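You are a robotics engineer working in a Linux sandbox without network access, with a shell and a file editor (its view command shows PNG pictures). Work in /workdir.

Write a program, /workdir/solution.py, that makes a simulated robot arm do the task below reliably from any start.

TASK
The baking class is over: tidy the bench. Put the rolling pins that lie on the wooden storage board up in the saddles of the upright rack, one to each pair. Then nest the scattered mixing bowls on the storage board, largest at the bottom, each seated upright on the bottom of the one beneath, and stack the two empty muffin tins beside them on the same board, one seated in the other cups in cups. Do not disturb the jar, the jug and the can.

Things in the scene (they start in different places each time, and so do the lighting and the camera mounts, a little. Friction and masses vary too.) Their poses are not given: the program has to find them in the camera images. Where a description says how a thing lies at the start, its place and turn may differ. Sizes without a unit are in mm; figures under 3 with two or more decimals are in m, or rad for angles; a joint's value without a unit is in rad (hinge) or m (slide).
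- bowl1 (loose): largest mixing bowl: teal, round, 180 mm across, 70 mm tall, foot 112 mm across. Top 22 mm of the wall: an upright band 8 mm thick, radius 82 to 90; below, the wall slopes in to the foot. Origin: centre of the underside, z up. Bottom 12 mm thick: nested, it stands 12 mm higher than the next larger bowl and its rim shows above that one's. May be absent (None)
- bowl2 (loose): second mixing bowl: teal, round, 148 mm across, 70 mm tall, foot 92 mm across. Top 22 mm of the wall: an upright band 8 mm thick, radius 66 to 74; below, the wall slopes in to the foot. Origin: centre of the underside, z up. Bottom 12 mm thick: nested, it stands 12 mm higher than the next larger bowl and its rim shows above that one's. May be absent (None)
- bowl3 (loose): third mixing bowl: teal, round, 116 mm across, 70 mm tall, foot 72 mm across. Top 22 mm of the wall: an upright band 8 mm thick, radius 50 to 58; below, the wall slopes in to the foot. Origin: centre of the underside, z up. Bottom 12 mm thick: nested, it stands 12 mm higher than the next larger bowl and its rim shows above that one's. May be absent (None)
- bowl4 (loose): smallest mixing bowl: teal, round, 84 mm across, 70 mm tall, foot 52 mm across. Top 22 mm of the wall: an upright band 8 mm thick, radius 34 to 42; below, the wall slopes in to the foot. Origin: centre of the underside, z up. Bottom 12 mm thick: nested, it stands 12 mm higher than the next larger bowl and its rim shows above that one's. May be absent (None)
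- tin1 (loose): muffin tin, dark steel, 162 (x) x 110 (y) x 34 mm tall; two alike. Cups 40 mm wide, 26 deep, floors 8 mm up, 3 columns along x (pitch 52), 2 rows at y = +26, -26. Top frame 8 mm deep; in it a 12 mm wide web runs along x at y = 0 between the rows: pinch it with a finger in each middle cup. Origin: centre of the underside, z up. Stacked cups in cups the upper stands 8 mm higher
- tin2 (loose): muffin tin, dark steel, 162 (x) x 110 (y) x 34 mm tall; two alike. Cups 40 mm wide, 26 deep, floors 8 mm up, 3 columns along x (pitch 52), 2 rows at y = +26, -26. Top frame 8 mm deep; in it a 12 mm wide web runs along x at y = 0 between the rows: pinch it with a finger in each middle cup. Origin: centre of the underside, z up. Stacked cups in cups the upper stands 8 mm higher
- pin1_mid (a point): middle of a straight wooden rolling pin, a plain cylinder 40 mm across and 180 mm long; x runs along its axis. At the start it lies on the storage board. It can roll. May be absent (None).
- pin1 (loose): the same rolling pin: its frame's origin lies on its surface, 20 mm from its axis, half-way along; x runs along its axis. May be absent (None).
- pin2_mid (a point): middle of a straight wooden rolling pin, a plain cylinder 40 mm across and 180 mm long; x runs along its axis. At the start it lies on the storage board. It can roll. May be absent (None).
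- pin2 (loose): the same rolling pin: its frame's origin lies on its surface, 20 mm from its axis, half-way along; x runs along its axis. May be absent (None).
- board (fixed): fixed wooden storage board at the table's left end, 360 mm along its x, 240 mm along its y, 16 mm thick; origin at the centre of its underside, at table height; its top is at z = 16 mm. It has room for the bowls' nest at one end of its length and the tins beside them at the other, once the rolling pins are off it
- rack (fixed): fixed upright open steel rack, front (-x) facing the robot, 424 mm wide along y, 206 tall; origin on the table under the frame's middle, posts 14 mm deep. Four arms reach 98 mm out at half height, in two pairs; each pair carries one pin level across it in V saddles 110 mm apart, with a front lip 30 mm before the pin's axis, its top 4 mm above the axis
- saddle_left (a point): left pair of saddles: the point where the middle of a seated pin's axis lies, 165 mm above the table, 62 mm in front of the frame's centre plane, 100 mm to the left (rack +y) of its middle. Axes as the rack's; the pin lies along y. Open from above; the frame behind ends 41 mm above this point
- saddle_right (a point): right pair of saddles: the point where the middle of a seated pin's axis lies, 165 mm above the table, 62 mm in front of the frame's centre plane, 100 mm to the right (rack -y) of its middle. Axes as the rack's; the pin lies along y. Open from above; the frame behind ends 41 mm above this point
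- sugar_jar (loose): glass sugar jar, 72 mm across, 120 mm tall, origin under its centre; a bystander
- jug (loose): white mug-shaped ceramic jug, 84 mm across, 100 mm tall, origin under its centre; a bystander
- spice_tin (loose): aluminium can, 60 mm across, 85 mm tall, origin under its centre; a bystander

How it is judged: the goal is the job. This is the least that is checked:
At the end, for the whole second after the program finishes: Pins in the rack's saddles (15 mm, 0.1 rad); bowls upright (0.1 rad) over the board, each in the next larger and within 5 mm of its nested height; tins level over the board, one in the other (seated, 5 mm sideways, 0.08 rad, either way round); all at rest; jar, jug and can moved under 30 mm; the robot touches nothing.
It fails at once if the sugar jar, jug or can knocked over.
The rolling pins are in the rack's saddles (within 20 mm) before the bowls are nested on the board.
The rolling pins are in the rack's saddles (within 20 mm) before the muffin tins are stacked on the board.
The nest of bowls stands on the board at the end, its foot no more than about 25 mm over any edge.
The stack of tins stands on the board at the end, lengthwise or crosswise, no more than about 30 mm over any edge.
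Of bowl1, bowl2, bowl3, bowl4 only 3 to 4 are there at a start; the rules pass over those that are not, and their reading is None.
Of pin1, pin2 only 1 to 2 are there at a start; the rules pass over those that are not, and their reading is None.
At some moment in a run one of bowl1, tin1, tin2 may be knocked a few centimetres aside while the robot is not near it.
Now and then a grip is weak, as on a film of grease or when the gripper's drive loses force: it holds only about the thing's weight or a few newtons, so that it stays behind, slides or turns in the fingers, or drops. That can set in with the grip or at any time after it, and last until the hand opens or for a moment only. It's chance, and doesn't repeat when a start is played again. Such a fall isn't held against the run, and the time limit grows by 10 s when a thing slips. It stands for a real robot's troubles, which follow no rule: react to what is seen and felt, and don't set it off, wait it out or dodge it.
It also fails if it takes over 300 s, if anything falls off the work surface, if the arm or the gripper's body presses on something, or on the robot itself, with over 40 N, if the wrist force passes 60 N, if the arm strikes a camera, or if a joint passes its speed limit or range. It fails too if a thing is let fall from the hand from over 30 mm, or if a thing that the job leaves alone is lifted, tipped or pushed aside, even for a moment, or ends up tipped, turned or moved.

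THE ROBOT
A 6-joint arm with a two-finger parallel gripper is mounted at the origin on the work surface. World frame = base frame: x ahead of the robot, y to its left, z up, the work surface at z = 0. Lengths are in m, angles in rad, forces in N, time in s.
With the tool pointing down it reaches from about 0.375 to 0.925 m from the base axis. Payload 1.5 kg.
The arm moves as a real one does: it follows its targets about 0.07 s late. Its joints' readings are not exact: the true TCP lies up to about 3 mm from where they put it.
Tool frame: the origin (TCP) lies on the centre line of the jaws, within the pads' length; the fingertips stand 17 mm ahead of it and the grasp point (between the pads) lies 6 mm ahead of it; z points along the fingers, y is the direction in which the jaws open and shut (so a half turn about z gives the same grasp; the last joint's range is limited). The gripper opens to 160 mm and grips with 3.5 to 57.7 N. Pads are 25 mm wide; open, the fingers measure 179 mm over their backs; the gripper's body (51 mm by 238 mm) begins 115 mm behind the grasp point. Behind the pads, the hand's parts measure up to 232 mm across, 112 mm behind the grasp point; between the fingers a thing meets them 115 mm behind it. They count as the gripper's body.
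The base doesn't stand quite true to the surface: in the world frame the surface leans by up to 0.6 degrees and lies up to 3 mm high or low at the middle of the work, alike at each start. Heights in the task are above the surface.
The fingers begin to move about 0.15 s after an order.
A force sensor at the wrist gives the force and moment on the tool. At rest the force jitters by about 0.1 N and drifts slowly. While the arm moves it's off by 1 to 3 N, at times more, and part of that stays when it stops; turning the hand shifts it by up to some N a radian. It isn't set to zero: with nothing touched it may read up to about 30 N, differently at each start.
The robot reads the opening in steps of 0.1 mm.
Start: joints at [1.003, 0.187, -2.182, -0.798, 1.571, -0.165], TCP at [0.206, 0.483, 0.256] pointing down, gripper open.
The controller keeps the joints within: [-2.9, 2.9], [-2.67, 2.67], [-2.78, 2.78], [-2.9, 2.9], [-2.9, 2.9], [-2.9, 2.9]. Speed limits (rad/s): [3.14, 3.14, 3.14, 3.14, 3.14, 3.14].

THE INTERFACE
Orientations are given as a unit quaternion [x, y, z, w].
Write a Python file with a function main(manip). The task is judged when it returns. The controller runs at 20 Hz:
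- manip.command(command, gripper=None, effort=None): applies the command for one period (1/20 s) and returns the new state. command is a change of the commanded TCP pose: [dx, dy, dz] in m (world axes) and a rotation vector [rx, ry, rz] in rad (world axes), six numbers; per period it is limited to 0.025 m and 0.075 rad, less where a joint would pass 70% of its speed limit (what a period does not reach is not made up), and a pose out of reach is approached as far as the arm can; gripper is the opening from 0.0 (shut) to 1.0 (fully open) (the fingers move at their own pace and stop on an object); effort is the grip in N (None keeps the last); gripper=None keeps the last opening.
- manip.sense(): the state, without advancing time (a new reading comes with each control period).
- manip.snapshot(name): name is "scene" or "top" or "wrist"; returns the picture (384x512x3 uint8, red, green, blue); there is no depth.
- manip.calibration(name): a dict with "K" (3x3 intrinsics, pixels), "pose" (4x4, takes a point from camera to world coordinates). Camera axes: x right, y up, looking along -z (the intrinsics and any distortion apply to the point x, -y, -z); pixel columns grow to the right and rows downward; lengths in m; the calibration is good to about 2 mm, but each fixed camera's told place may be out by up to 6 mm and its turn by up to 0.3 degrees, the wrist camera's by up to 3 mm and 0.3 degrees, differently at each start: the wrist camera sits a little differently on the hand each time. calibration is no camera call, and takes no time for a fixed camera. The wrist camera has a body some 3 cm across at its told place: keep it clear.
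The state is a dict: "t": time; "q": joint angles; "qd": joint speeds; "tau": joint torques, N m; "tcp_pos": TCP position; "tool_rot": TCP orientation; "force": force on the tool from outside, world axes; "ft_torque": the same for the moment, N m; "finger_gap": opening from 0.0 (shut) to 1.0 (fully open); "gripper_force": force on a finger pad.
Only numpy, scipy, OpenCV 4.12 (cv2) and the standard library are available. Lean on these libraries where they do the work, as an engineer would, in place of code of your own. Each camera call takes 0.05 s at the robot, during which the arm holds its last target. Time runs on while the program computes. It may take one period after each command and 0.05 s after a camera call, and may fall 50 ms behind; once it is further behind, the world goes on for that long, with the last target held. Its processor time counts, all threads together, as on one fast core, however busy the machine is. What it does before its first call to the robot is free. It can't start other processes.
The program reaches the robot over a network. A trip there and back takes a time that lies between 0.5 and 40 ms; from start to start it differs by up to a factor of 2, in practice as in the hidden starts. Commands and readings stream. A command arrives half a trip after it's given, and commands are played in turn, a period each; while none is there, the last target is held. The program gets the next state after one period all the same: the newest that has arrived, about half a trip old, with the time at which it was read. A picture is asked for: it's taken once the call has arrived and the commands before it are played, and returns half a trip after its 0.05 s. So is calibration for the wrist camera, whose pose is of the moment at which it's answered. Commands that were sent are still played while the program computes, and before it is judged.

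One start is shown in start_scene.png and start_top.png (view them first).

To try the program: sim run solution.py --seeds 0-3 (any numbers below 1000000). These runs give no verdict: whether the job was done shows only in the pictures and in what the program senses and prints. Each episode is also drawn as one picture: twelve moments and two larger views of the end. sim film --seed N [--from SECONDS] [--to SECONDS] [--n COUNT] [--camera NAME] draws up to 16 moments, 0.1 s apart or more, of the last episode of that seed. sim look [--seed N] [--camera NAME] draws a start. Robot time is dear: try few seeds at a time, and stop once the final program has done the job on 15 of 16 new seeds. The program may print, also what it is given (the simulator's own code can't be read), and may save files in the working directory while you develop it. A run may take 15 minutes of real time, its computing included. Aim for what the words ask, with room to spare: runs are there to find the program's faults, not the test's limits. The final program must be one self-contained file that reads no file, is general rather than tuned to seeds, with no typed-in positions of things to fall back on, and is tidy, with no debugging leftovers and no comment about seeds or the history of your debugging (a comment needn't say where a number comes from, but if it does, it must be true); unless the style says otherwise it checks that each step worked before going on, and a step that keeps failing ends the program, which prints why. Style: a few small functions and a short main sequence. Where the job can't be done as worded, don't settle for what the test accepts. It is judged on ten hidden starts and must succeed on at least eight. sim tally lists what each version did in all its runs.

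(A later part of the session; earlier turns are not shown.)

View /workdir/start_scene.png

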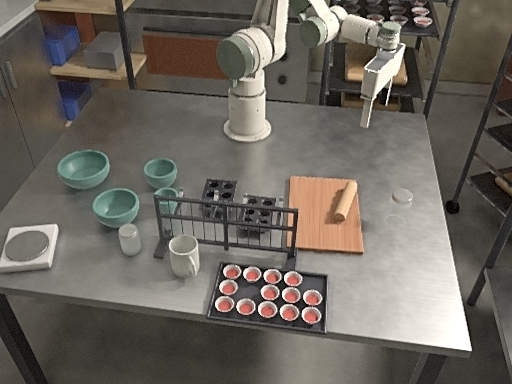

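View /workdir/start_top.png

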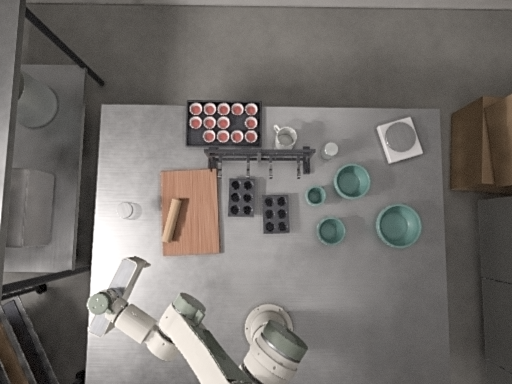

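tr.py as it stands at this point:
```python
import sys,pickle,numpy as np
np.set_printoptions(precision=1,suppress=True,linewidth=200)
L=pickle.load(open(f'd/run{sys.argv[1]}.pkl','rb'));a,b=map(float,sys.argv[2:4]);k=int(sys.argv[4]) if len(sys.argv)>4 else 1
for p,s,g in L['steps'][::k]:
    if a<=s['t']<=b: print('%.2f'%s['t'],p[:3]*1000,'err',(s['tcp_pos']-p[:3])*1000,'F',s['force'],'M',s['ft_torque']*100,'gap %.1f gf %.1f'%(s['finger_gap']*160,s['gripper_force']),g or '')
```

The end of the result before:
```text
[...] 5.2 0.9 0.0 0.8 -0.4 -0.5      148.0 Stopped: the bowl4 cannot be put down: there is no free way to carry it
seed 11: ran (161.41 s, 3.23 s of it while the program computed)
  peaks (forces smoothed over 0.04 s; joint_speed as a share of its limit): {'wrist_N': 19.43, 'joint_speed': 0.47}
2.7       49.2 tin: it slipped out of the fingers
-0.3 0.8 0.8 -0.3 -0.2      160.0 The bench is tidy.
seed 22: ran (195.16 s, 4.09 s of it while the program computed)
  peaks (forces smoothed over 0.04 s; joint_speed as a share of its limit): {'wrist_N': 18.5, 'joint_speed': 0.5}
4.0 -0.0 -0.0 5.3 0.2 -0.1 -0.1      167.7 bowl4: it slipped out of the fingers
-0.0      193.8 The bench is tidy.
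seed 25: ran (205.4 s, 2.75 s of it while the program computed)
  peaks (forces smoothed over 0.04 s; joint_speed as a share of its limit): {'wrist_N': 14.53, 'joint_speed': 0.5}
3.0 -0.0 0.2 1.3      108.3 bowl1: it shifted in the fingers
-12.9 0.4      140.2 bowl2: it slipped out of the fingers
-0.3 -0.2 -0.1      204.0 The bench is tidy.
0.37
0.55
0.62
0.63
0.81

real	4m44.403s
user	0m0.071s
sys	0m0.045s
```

```bash
cd /workdir; awk '$1>138' d/log7.txt | cut -c1-200; echo; awk '$1>44 && $1<76' d/log11.txt| cut -c1-200;echo;  awk '$1>164 && $1<173' d/log22.txt| cut -c1-200; echo; awk '$1>100 && $1<147' d/log25.txt| cut -c1-200; python3 tr.py 11 47 49.4 2| cut -c1-140;  python3 tr.py 22 166 168 2| cut -c1-140; python3 tr.py 25 103 111 4| cut -c1-140;python3 tr.py 25 138 140.4 2| cut -c1-140
```

```text
seed 7: ran (149.69 s, 3.82 s of it while the program computed)
  peaks (forces smoothed over 0.04 s; joint_speed as a share of its limit): {'wrist_N': 17.69, 'joint_speed': 0.47}
  printed:
     138.5 put_down miss -0.5 cpu 0.05
     140.1    v42 bowl2 [405.9 344.6  27.5] yaw 1.085 s 0.93 d [1.  0.6 2.9]
     140.1    v42 bowl2 [405.  344.8  24.6] yaw 1.085 s 0.96 d [-0.8  0.2  0. ]
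     140.1 choose_grip bowl4 [627.  -94.1  64.5] yaw 0.26 lean -0.50 open 106 cost 5.05 cpu 0.24
     142.3    v43 bowl4 [635.4 -96.1  -2.5] yaw 0.000 s 1.00 d [ 3.5  1.9 -2.2]
     142.3    v43 bowl4 [634.8 -96.2  -0.4] yaw 0.000 s 1.00 d [-0.5 -0.1  0. ]
     142.3 choose_grip bowl4 [627.  -98.4  64.5] yaw 0.26 lean -0.50 open 106 cost 5.04 cpu 0.24
     144.7    v44 bowl4 [635.  -96.3  -0.4] yaw 0.000 s 1.00 d [ 0.2 -0.   0. ]
     147.1 take_hold gap 84.3 F 28.0 cpu 0.01
     148.0    v45 bowl4 [635.3 -95.5  11.9] yaw 0.000 s 0.58 d [0.2 0.9 0. ]
     148.0 Stopped: the bowl4 cannot be put down: there is no free way to carry it
     148.0 LOG d/r_227061593865.pkl

      46.1    v12 tin [ 444.9 -105.6   -0.6] yaw -0.114 s 0.92 d [0.4 1.3 0. ]
      48.6 take_hold gap 11.8 F 28.0 cpu 0.01
      49.2 tin: it slipped out of the fingers
      51.2 choose_grip tin [ 444.9 -105.6   40.4] yaw -0.11 lean 0.00 open 42 cost 0.01 cpu 0.01
      52.4    v13 tin [ 445.5 -106.1    1.7] yaw -0.110 s 0.95 d [ 0.5 -0.5  2.3]
      52.4    v13 tin [ 445.1 -106.1   -0.6] yaw -0.110 s 0.95 d [-0.3  0.   0. ]
      52.4 choose_grip tin [ 445.1 -106.1   40.4] yaw -0.11 lean 0.00 open 42 cost 0.01 cpu 0.01
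      55.4    v14 tin [ 445.3 -104.6   -0.6] yaw -0.110 s 0.93 d [0.1 1.4 0. ]
      58.0 take_hold gap 11.8 F 28.0 cpu 0.01
      58.9    v15 tin [ 444.9 -103.6   11. ] yaw -0.097 s 0.90 d [-0.2  0.8  0. ]
      58.9 follow_knocks [[445.0, -105.0], [604.0, 97.0], [504.0, -468.0]] cpu 0.24
      58.9 plan_route [[445, -105, 95, -6], [570, 342, 95, -97], [570, 342, 73, -97]] cpu 0.10
      63.1    v17 tin [570.4 342.4  31.8] yaw -1.681 s 0.77 d [0.2 0.3 0. ]
      66.1 put_down miss -0.3 cpu 0.04
      68.5    v18 tin [571.1 341.8  13. ] yaw -1.682 s 0.85 d [ 0.7 -2.9  0.5]
      68.5    v18 tin [571.1 341.8  13. ] yaw -1.682 s 0.85 d [ 0.7 -2.9  0.5]
      68.5    v18 tin [571.1 341.8  13. ] yaw -1.682 s 0.85 d [ 0.7 -2.9  0.5]
      68.5    v18 tin [571.1 341.9  12.5] yaw -1.682 s 0.85 d [0.  0.1 0. ]
      68.5 choose_grip tin [548.7 115.   35.4] yaw -0.03 lean 0.00 open 0 cost 4.52 cpu 0.03
      71.1    v19 tin [603.3  98.2   0.5] yaw -0.753 s 0.97 d [-0.8  0.7  2.1]
      71.1    v19 tin [603.   98.1  -1.6] yaw -0.754 s 0.97 d [-0.3 -0.   0. ]
      71.1 choose_grip tin [547.3 114.8  35.4] yaw -0.03 lean 0.00 open 0 cost 4.19 cpu 0.04
      73.3    v20 tin [601.8  99.2  -1.6] yaw -0.760 s 0.92 d [-1.2  1.1  0. ]

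     164.7    v51 bowl4 [ 334.9 -276.     0.3] yaw 0.000 s 1.00 d [-0.7  0.6  0. ]
     167.2 take_hold gap 84.1 F 28.0 cpu 0.01
     167.7 bowl4: it slipped out of the fingers
     169.9 choose_grip bowl4 [ 334.9 -276.    77.3] yaw 0.26 lean 0.00 open 106 cost 0.10 cpu 0.02
     170.5    v52 bowl4 [ 318.4 -251.2   -3.7] yaw 0.000 s 0.09 d [ 1.5  6.8 -4.1]
     170.5    v52 bowl4 [ 322.9 -230.    -1.6] yaw 0.000 s 1.00 d [ 0.1  0.9 -2. ]
     170.5    v52 bowl4 [ 323.3 -230.1    0. ] yaw 0.000 s 1.00 d [ 0.4 -0.1  0. ]
     170.5 choose_grip bowl4 [ 323.3 -230.1   77. ] yaw 0.26 lean 0.00 open 106 cost 0.09 cpu 0.02
     172.8    v53 bowl4 [ 323.3 -229.5    0. ] yaw 0.000 s 1.00 d [0.  0.6 0. ]

     100.2    v29 tin [576.8 357.8  21.7] yaw -1.581 s 0.86 d [-0.4 -0.8  1.1]
     100.2    v29 tin [576.6 357.7  20.6] yaw -1.581 s 0.86 d [-0.2 -0.1  0. ]
     100.2 choose_grip bowl1 [ 531.  -272.3   73.2] yaw 0.00 lean 0.00 open 30 cost 0.05 cpu 0.01
     102.8    v30 bowl1 [ 528.5 -366.4    1.5] yaw 0.000 s 1.00 d [ 0.4 -2.   0.3]
     102.8    v30 bowl1 [ 528.4 -366.4    1.2] yaw 0.000 s 1.00 d [-0.  -0.1  0. ]
     102.8 choose_grip bowl1 [ 528.4 -280.4   73.2] yaw 0.00 lean 0.00 open 30 cost 0.05 cpu 0.01
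     105.0    v31 bowl1 [ 527.8 -366.8    1.2] yaw 0.000 s 1.00 d [-0.6 -0.4  0. ]
     107.4 take_hold gap 9.0 F 48.3 cpu 0.01
     108.3    v32 bowl1 [ 517.  -360.8   13.3] yaw 0.000 s 0.83 d [-11.    6.1   0. ]
     108.3 bowl1: it shifted in the fingers
     111.4 put_down miss -12.9 cpu 0.05
     112.7 choose_grip bowl1 [ 527.8 -280.8   73.2] yaw 0.00 lean 0.00 open 30 cost 0.05 cpu 0.01
     113.8    v33 bowl1 [ 518.4 -365.6    1.8] yaw 0.000 s 1.00 d [-0.4  1.2  0.6]
     113.8    v33 bowl1 [ 518.3 -365.7    1.2] yaw 0.000 s 1.00 d [-0.1 -0.1  0. ]
     113.8 choose_grip bowl1 [ 518.3 -279.7   73.2] yaw 0.00 lean 0.00 open 30 cost 0.05 cpu 0.01
     116.5    v34 bowl1 [ 518.  -365.4    1.2] yaw 0.000 s 1.00 d [-0.3  0.3  0. ]
     119.0 take_hold gap 8.0 F 44.9 cpu 0.01
     119.9    v35 bowl1 [ 517.1 -361.5   13. ] yaw 0.000 s 0.94 d [-0.8  3.5  0. ]
     119.9 follow_knocks [[574.0, 359.0], [577.0, 358.0], [518.0, -365.0]] cpu 0.03
     119.9 plan_route [[518, -279, 164, 0], [474, 368, 164, -69], [474, 368, 105, -69]] cpu 0.62
     125.5    v37 bowl1 [397.  338.9  33.4] yaw -1.200 s 0.92 d [-0.8  0.5  0. ]
     128.4 put_down miss 0.4 cpu 0.03
     130.8    v38 bowl1 [396.3 336.4   9. ] yaw -1.200 s 1.00 d [-0.7  1.  -3.6]
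     130.8    v38 bowl1 [396.9 336.5  12.6] yaw -1.200 s 1.00 d [0.6 0.1 0. ]
     130.8 choose_grip bowl2 [ 323.3 -385.8   77.9] yaw -1.05 lean -0.00 open 160 cost 0.05 cpu 0.02
     135.0    v39 bowl2 [ 317.3 -394.5    1. ] yaw 0.000 s 1.00 d [0.1 0.3 0. ]
     135.0    v39 bowl2 [ 317.3 -394.5    0.9] yaw 0.000 s 1.00 d [-0.  0.  0.]
     135.0 choose_grip bowl2 [ 317.3 -394.5   77.9] yaw -1.05 lean -0.00 open 160 cost 0.02 cpu 0.02
     137.2    v40 bowl2 [ 316.7 -393.8    0.9] yaw 0.000 s 1.00 d [-0.6  0.7  0. ]
     139.6 take_hold gap 148.7 F 28.0 cpu 0.01
     140.2 bowl2: it slipped out of the fingers
     142.3 choose_grip bowl2 [ 316.7 -393.8   78. ] yaw -1.05 lean -0.00 open 160 cost 0.02 cpu 0.01
     142.9    v41 bowl2 [ 356.2 -372.5   -0.2] yaw 0.000 s 1.00 d [21.5  9.3 -1.2]
     142.9    v41 bowl2 [ 356.9 -372.4    0.9] yaw 0.000 s 1.00 d [0.7 0.1 0. ]
     142.9 choose_grip bowl2 [ 356.9 -372.4   77.9] yaw -1.05 lean -0.00 open 160 cost 0.02 cpu 0.02
     145.2    v42 bowl2 [ 356.3 -372.4    0.9] yaw 0.000 s 1.00 d [-0.6  0.1  0. ]
47.06 [ 444.9 -105.6   57.7] err [ 0.2 -0.2  2.1] F [-11.5   7.3  -7.3] M [-5.7  4.6 10.3] gap 42.5 gf 0.0 
47.16 [ 444.9 -105.6   55.4] err [ 0.2 -0.2  2.1] F [-11.4   7.8  -7.3] M [-5.4  4.3  9.6] gap 42.5 gf 0.0 
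47.26 [ 444.9 -105.6   53.1] err [ 0.3 -0.2  2.1] F [-11.    7.5  -7.2] M [-4.9  5.1  9.8] gap 42.5 gf 0.0 
47.36 [ 444.9 -105.6   50.8] err [ 0.3 -0.2  2.1] F [-11.3   7.   -7.1] M [-5.1  4.6 10.9] gap 42.5 gf 0.0 
47.46 [ 444.9 -105.6   48.5] err [ 0.3 -0.2  2.1] F [-11.5   7.6  -7.2] M [-5.5  5.2 10.4] gap 42.5 gf 0.0 
47.56 [ 444.9 -105.6   46.2] err [ 0.3 -0.2  2.1] F [-11.5   7.7  -7.1] M [-4.5  5.   9.9] gap 42.5 gf 0.0 
47.66 [ 444.9 -105.6   43.9] err [ 0.3 -0.2  2. ] F [-11.1   7.7  -7.4] M [-5.   4.8  9.6] gap 42.5 gf 0.0 
47.76 [ 444.9 -105.6   41.9] err [ 0.3 -0.2  1.7] F [-11.6   7.4  -7.3] M [-5.7  4.6 10.1] gap 42.5 gf 0.0 
47.86 [ 444.9 -105.6   40.8] err [ 0.2 -0.2  0.9] F [-11.3   7.6  -7.4] M [-5.3  4.3 10.1] gap 42.5 gf 0.0 
47.96 [ 444.9 -105.6   40.4] err [ 0.1 -0.1  0.1] F [-11.3   7.5  -7.4] M [-5.   5.1  9.9] gap 42.5 gf 0.0 
48.06 [ 444.9 -105.6   40.4] err [ 0.2 -0.2 -0. ] F [-11.4   7.6  -7.4] M [-5.3  5.1 10.1] gap 42.5 gf 0.0 
48.16 [ 444.9 -105.6   40.4] err [ 0.3 -0.2  0. ] F [-11.3   7.7  -7.3] M [-5.1  4.6 10.1] gap 42.5 gf 0.0 {'gripper': 0.0, 'effort': 28}
48.26 [ 444.9 -105.6   40.4] err [ 0.3 -0.2  0. ] F [-11.4   7.5  -7.3] M [-4.   4.   9.5] gap 41.0 gf 0.0 {'gripper': 0.0, 'effort': 28}
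48.36 [ 444.9 -105.6   40.4] err [ 0.3 -0.2  0. ] F [-11.5   7.5  -7.3] M [-4.7  4.9 10.8] gap 25.3 gf 0.0 
48.46 [ 444.9 -105.6   40.4] err [ 0.3 -0.3  0.1] F [-11.3   7.7  -7.2] M [-2.1  1.4 10.2] gap 11.8 gf 28.0 
48.56 [ 444.9 -105.6   40.4] err [ 0.3 -0.3  0.1] F [-11.4   7.7  -6.9] M [-3.9  4.5  9.6] gap 11.8 gf 28.0 
48.66 [ 444.9 -105.6   40.5] err [ 0.3 -0.3  0. ] F [-11.3   7.7  -7. ] M [-4.6  4.   9.2] gap 11.9 gf 9.4 
48.76 [ 444.9 -105.6   41.1] err [ 0.3 -0.3 -0.6] F [-11.4   7.4  -7.1] M [-6.7  3.4  9.6] gap 11.9 gf 8.0 
48.86 [ 444.9 -105.6   43.1] err [ 0.2 -0.3 -2.2] F [-11.8   7.6  -8.5] M [-6.8  6.2 10.2] gap 11.9 gf 8.0 
48.96 [ 444.9 -105.6   46.4] err [ 0.4 -0.3 -3.4] F [-11.4   7.6  -8.3] M [-1.3  4.3 10.2] gap 11.9 gf 8.0 
49.06 [ 444.9 -105.6   49.8] err [ 0.5 -0.3 -3. ] F [-11.4   7.8  -8.1] M [-0.6  5.6 10. ] gap 11.8 gf 8.0 
49.16 [ 444.9 -105.6   51.8] err [ 1.1 -0.6 -0.8] F [-10.5   7.8  -7.2] M [ 1.6  0.3 10. ] gap 4.6 gf 0.0 
49.26 [ 444.9 -105.6   51.8] err [ 0.9 -0.5  1. ] F [-11.7   7.6  -6.9] M [-4.8  7.1 10.6] gap 0.5 gf 0.0 {'gripper': 0.265625, 'effort': No
49.36 [ 444.9 -105.6   51.8] err [ 0.5 -0.4  0.7] F [-11.8   7.3  -7.5] M [-6.7  7.8 10.2] gap 2.0 gf 0.0 {'gripper': 0.265625, 'effort': No
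166.01 [ 334.9 -276.    87.7] err [ 0.1 -0.1  2. ] F [ -5.5 -13.3 -23. ] M [-102.8   53.1   -3.7] gap 106.0 gf 0.0 
166.11 [ 334.9 -276.    85.4] err [ 0.1 -0.1  2. ] F [ -5.6 -13.  -23.1] M [-102.4   52.3   -3.4] gap 106.0 gf 0.0 
166.21 [ 334.9 -276.    83.1] err [ 0.1 -0.1  2. ] F [ -5.6 -12.5 -23.2] M [-103.4   52.3   -3.6] gap 106.0 gf 0.0 
166.31 [ 334.9 -276.    80.8] err [ 0.1 -0.1  2. ] F [ -5.5 -12.7 -22.9] M [-102.4   53.1   -3.1] gap 106.0 gf 0.0 
166.41 [ 334.9 -276.    78.8] err [ 0.1 -0.1  1.7] F [ -5.7 -13.  -23.4] M [-103.    53.1   -4.4] gap 106.0 gf 0.0 
166.51 [ 334.9 -276.    77.7] err [-0.   0.   0.8] F [ -5.6 -12.6 -23.3] M [-102.7   53.4   -4.1] gap 106.0 gf 0.0 
166.61 [ 334.9 -276.    77.3] err [-0.1  0.1  0. ] F [ -5.6 -12.9 -23.2] M [-103.    52.7   -3. ] gap 106.0 gf 0.0 
166.71 [ 334.9 -276.    77.3] err [-0.   0.  -0.1] F [ -5.6 -12.8 -23.2] M [-103.    52.3   -4. ] gap 106.0 gf 0.0 
166.81 [ 334.9 -276.    77.3] err [ 0. -0. -0.] F [ -5.5 -13.  -23.3] M [-102.1   52.9   -4. ] gap 106.0 gf 0.0 {'gripper': 0.0, 'effort': 2
166.91 [ 334.9 -276.    77.3] err [ 0. -0. -0.] F [ -5.4 -12.8 -23. ] M [-101.9   53.1   -4.6] gap 104.6 gf 0.0 {'gripper': 0.0, 'effort': 2
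167.01 [ 334.9 -276.    77.3] err [-0. -0. -0.] F [ -5.7 -12.7 -23.2] M [-102.1   52.8   -3.7] gap 88.9 gf 0.0 
167.11 [ 334.9 -276.    77.3] err [-0.  -0.1 -0. ] F [ -5.6 -12.7 -22.9] M [-100.9   55.4   -3. ] gap 84.1 gf 28.0 
167.21 [ 334.9 -276.    77.4] err [-0.  -0.1 -0. ] F [ -5.6 -12.9 -23. ] M [-102.6   53.8   -3.9] gap 84.1 gf 28.0 
167.31 [ 334.9 -276.    78. ] err [-0.1 -0.1 -0.7] F [ -5.7 -12.9 -23.1] M [-103.6   55.4   -4.7] gap 84.9 gf 3.5 
167.41 [ 334.9 -276.    80. ] err [-0.1 -0.1 -2.1] F [ -5.6 -12.9 -23.5] M [-105.2   51.8   -3.7] gap 84.9 gf 2.9 
167.51 [ 334.9 -276.    83.3] err [-0.3  0.2 -3.5] F [ -5.8 -12.9 -24. ] M [-102.9   53.2   -4.6] gap 84.6 gf 2.8 
167.61 [ 334.9 -276.    86.7] err [-0.2  0.1 -3.1] F [ -5.6 -12.8 -23.2] M [-100.9   54.1   -2.8] gap 82.4 gf 2.9 
167.71 [ 334.9 -276.    88.7] err [ 0.1 -0.4 -1.1] F [ -5.6 -13.4 -22.9] M [-112.    49.7   -3.6] gap 72.2 gf 0.2 
167.81 [ 334.9 -276.    88.7] err [ 0.1 -0.3  0.9] F [ -5.8 -12.8 -22.9] M [-107.9   53.4   -4.2] gap 31.5 gf 0.1 {'gripper': np.float64(0.6
167.91 [ 334.9 -276.    88.7] err [-0.2  0.1  0.5] F [ -6.1 -12.8 -23.7] M [-103.5   56.    -3.2] gap 8.7 gf 0.0 {'gripper': np.float64(0.66
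103.00 [ 530.5 -274.1  250. ] err [0.8 2.1 0.1] F [ 1.2 -9.9  0.7] M [23.3  5.1  2.7] gap 159.2 gf 0.0 
103.20 [ 528.7 -279.7  250. ] err [1.4 3.2 0.1] F [ 1.6 -9.7  0.7] M [22.2  5.5  1.8] gap 124.7 gf 0.0 
103.40 [ 528.4 -280.4  248.9] err [ 0.2 -0.3  1.1] F [ 1.1 -9.6  0.7] M [21.1  6.   2.2] gap 84.3 gf 0.0 
103.60 [ 528.4 -280.4  227.8] err [ 2.  -1.5 17.1] F [ 1.5 -9.7  2.3] M [22.5  3.3  2.2] gap 43.6 gf 0.0 
103.80 [ 528.4 -280.4  186.9] err [ 0.9 -0.7 21.9] F [ 1.1 -9.5 -0. ] M [24.3  4.9  2.3] gap 30.2 gf 0.0 
104.00 [ 528.4 -280.4  145. ] err [ 0.6 -0.5 20.3] F [  0.6 -10.1   0.3] M [23.8  5.1  2.4] gap 30.0 gf 0.0 
104.20 [ 528.4 -280.4  116.7] err [-0.2 -0.1  8.6] F [ 1.1 -9.4  0.4] M [22.8  4.   1.2] gap 30.0 gf 0.0 
104.40 [ 528.4 -280.4  113.2] err [-0.2 -0.  -1.7] F [ 0.9 -9.4 -0. ] M [23.9  4.4  2.3] gap 30.0 gf 0.0 
104.60 [ 528.4 -280.4  113.2] err [ 1.  -0.8  0.9] F [ 1.2 -9.5  0.7] M [24.7  3.2  2.1] gap 30.0 gf 0.0 
104.80 [ 528.4 -280.4  113.2] err [ 0.5 -0.5  0.7] F [ 1.2 -9.8  0.5] M [24.1  4.5  2.7] gap 30.0 gf 0.0 
105.08 [ 528.4 -280.4  113. ] err [ 0.4 -0.4  0.8] F [ 1.3 -9.6  0.5] M [24.5  5.   1.5] gap 30.0 gf 0.0 
105.28 [ 528.2 -280.6  109. ] err [ 1.1 -0.5  4.3] F [ 1.2 -9.7  1.1] M [23.3  2.8  2.3] gap 30.0 gf 0.0 
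105.48 [ 527.8 -280.8  102.3] err [0.4 0.1 3.2] F [ 1.1 -9.5  0.8] M [23.4  5.1  2.4] gap 30.0 gf 0.0 
105.68 [ 527.8 -280.8   97.5] err [ 0.1 -0.1  2. ] F [ 0.9 -9.5  0.5] M [23.3  5.7  1.7] gap 30.0 gf 0.0 
105.88 [ 527.8 -280.8   92.8] err [ 0.3 -0.3  2.4] F [ 1.1 -9.7  0.9] M [23.2  4.4  2.2] gap 30.0 gf 0.0 
106.08 [ 527.8 -280.8   88.2] err [ 0.2 -0.2  2.3] F [ 0.9 -9.3  0.8] M [23.1  4.7  2.6] gap 30.0 gf 0.0 
106.28 [ 527.8 -280.8   83.6] err [ 0.2 -0.2  2.3] F [ 1.3 -9.9  0.7] M [23.   4.3  1.7] gap 30.0 gf 0.0 
106.48 [ 527.8 -280.8   79. ] err [ 0.2 -0.2  2.3] F [ 0.9 -9.7  1.1] M [23.3  5.2  2.3] gap 30.0 gf 0.0 
106.68 [ 527.8 -280.8   74.8] err [ 0.2 -0.2  1.9] F [  1.2 -10.    0.7] M [23.   3.9  2.5] gap 30.0 gf 0.0 
106.88 [ 527.8 -280.8   73.2] err [ 0.  -0.1  0.1] F [ 1.1 -9.8  0.5] M [24.2  4.6  2.4] gap 30.0 gf 0.0 
107.08 [ 527.8 -280.8   73.2] err [ 0.2 -0.2  0. ] F [ 1.5 -9.8  0.6] M [23.6  3.9  1.7] gap 30.0 gf 0.0 {'gripper': 0.0, 'effort': 45}
107.28 [ 527.8 -280.8   73.2] err [ 0.2 -0.2  0. ] F [ 1.  -9.5  0.8] M [23.1  5.1  1.8] gap 14.4 gf 0.0 
107.48 [ 527.8 -280.8   73.3] err [ 0.2 -0.8  0.4] F [  1.6 -10.1  -0. ] M [-28.1 -33.   57.4] gap 8.6 gf 45.3 
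107.68 [ 527.8 -280.8   75.9] err [-0.2 -0.5 -2.5] F [  1.  -10.1   0.2] M [3.1 3.2 1.8] gap 8.5 gf 9.9 
107.88 [ 527.8 -280.8   82.6] err [-0.  -0.4 -3.6] F [  0.9 -10.1   0.2] M [5.6 7.3 0.9] gap 8.1 gf 9.9 
108.08 [ 527.8 -280.8   85.2] err [ 0.3 -0.2 -0.1] F [  1.  -10.1   0. ] M [23.4  8.4  1.1] gap 8.0 gf 9.9 
108.37 [ 527.8 -280.8   85.2] err [ 0.1 -0.   0.1] F [ 1.2 -9.7 -0. ] M [26.3  4.9  1.2] gap 8.0 gf 9.9 
108.57 [ 527.8 -280.8   84.4] err [ 0.1 -0.   0.9] F [ 1.  -9.6  0.3] M [30.2  4.6  1.4] gap 8.0 gf 9.9 
108.77 [ 527.8 -280.8   80.7] err [ 0.2 -0.2  2.4] F [ 1.2 -9.4  1.1] M [24.6  3.9  1.8] gap 8.0 gf 9.9 
108.97 [ 527.8 -280.8   77.6] err [-0.1 -0.1  0.8] F [ 1.  -9.   0.4] M [24.7  4.1  2.4] gap 8.2 gf 9.9 
109.17 [ 527.8 -280.8   77.2] err [-0.  -0.1 -0.2] F [ 1.2 -9.4  0.7] M [24.8  5.4  1.3] gap 8.3 gf 9.9 
109.37 [ 527.8 -280.8   76. ] err [ 0.1 -0.2  1.1] F [ 1.2 -9.2  0.8] M [24.4  8.   1.5] gap 8.3 gf 9.9 
109.57 [ 527.8 -280.8   73.6] err [ 0.4 -0.5  1.6] F [ 1.2 -9.4  2. ] M [18.9  5.  -0.5] gap 8.4 gf 9.9 
109.77 [ 527.8 -280.8   71.2] err [ 0.1 -0.5  1.3] F [ 1.1 -9.7  2.3] M [4.4 4.5 0.5] gap 8.5 gf 9.9 
109.97 [ 527.8 -280.8   68.8] err [-0.  -0.6  1.2] F [  1.3 -10.3   2. ] M [-4.3  5.3  0.9] gap 8.6 gf 9.9 
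110.17 [ 527.8 -280.8   66.4] err [ 0.1 -0.5  1.3] F [  1.  -10.3   2.1] M [-9.5  6.3  1.4] gap 8.8 gf 9.9 
110.37 [ 527.8 -280.8   64. ] err [-0.1 -0.2  1. ] F [  1.3 -10.2   1.7] M [-6.8  6.5  2.1] gap 8.9 gf 9.9 
110.57 [ 527.8 -280.8   61.6] err [ 0.1 -0.3  1.1] F [  1.  -10.1   1.7] M [-6.9  6.9  2.1] gap 8.9 gf 9.9 
110.77 [ 527.8 -280.8   59.2] err [ 0.3 -0.4  1.4] F [ 0.3 -9.5  3.7] M [ 4.1 18.7  0.2] gap 8.9 gf 10.1 
110.97 [ 527.8 -280.8   61. ] err [ 0.6 -0.5 -0.7] F [ 1.  -9.3  3.6] M [ 9.3 10.8 -1. ] gap 9.0 gf 9.6 {'gripper': 0.1875, 'effort': None}
138.01 [ 316.7 -393.8   98.7] err [ 0.3 -0.3  2.3] F [ 1.3 -9.3  0.9] M [24.2  6.3 11.9] gap 160.1 gf 0.0 
138.11 [ 316.7 -393.8   96.4] err [ 0.3 -0.3  2.3] F [ 1.1 -9.6  0.9] M [23.7  5.3 12.7] gap 160.1 gf 0.0 
138.21 [ 316.7 -393.8   94.1] err [ 0.3 -0.3  2.3] F [ 1.4 -9.4  0.6] M [23.5  5.1 12.7] gap 160.1 gf 0.0 
138.31 [ 316.7 -393.8   91.8] err [ 0.3 -0.2  2.3] F [ 1.5 -9.7  0.9] M [23.9  6.5 13.5] gap 160.1 gf 0.0 
138.41 [ 316.7 -393.8   89.5] err [ 0.3 -0.2  2.3] F [ 1.7 -9.6  0.8] M [24.5  6.  13.3] gap 160.1 gf 0.0 
138.51 [ 316.7 -393.8   87.2] err [ 0.3 -0.2  2.3] F [ 1.3 -9.4  0.7] M [24.4  5.6 12.7] gap 160.1 gf 0.0 
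138.61 [ 316.7 -393.8   84.9] err [ 0.3 -0.2  2.3] F [ 1.  -9.8  0.7] M [24.3  6.7 12.7] gap 160.1 gf 0.0 
138.71 [ 316.7 -393.8   82.5] err [ 0.3 -0.2  2.3] F [ 1.6 -9.7  1.1] M [24.3  5.2 12.5] gap 160.1 gf 0.0 
138.81 [ 316.7 -393.8   80.4] err [ 0.3 -0.2  2.1] F [ 0.8 -9.9  1.2] M [24.6  5.5 12.7] gap 160.1 gf 0.0 
138.91 [ 316.7 -393.8   78.8] err [ 0.2 -0.2  1.5] F [ 1.4 -9.3  0.9] M [24.6  5.1 11.4] gap 160.1 gf 0.0 
139.01 [ 316.7 -393.8   78.1] err [ 0.2 -0.1  0.5] F [ 1.4 -9.6  0.6] M [24.3  6.3 13.1] gap 160.1 gf 0.0 
139.11 [ 316.7 -393.8   77.9] err [ 0.2 -0.1 -0.1] F [ 1.4 -9.5  0.7] M [23.8  5.4 12. ] gap 160.1 gf 0.0 
139.21 [ 316.7 -393.8   77.9] err [ 0.3 -0.2  0. ] F [ 1.3 -9.7  0.9] M [24.2  5.8 12.8] gap 160.1 gf 0.0 {'gripper': 0.0, 'effort': 28}
139.31 [ 316.7 -393.8   77.9] err [ 0.2 -0.2  0. ] F [ 1.3 -9.5  0.9] M [24.8  6.5 12. ] gap 160.1 gf 0.0 {'gripper': 0.0, 'effort': 28}
139.41 [ 316.7 -393.8   77.9] err [ 0.3 -0.2  0. ] F [ 1.1 -9.5  1. ] M [24.2  6.2 11.8] gap 153.1 gf 0.0 {'gripper': 0.0, 'effort': 28}
139.51 [ 316.7 -393.8   77.9] err [ 0.3 -0.2  0. ] F [ 1.5 -9.2  0.8] M [26.   3.4 12.5] gap 148.7 gf 28.0 
139.61 [ 316.7 -393.8   77.9] err [ 0.3 -0.2  0. ] F [ 1.4 -9.5  0.7] M [25.1  4.4 12.4] gap 148.7 gf 28.0 
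139.71 [ 316.7 -393.8   78.1] err [ 0.2 -0.1 -0.2] F [ 1.4 -9.4  1.1] M [25.2  5.1 13.6] gap 149.3 gf 6.8 
139.81 [ 316.7 -393.8   79.4] err [ 0.2 -0.1 -1.4] F [ 1.6 -9.6  0.4] M [23.8  4.  13.6] gap 149.4 gf 6.3 
139.91 [ 316.7 -393.8   82.1] err [ 0.1  0.  -3.2] F [ 1.4 -9.4  0.3] M [23.8  5.6 18.1] gap 148.7 gf 6.2 
140.01 [ 316.7 -393.8   85.7] err [ 0.   0.1 -3.9] F [  1.  -10.1   0. ] M [24.1  5.6  3.4] gap 145.1 gf 6.3 
140.11 [ 316.7 -393.8   88.5] err [ 0.1 -0.1 -2.6] F [ 1.1 -9.4  0.3] M [24.9  7.2 12.6] gap 145.1 gf 6.3 
140.21 [ 316.7 -393.8   89.3] err [ 0.2 -0.8  0.2] F [  0.6 -10.5   1.5] M [11.3 19.8 12.5] gap 120.3 gf 0.3 {'gripper': 1.0, 'effort': None
140.31 [ 316.7 -393.8   89.3] err [ 0.3 -0.3  0.8] F [ 1.4 -9.6  0.9] M [23.6  3.2 12.5] gap 79.6 gf 0.0 {'gripper': 1.0, 'effort': None}
```

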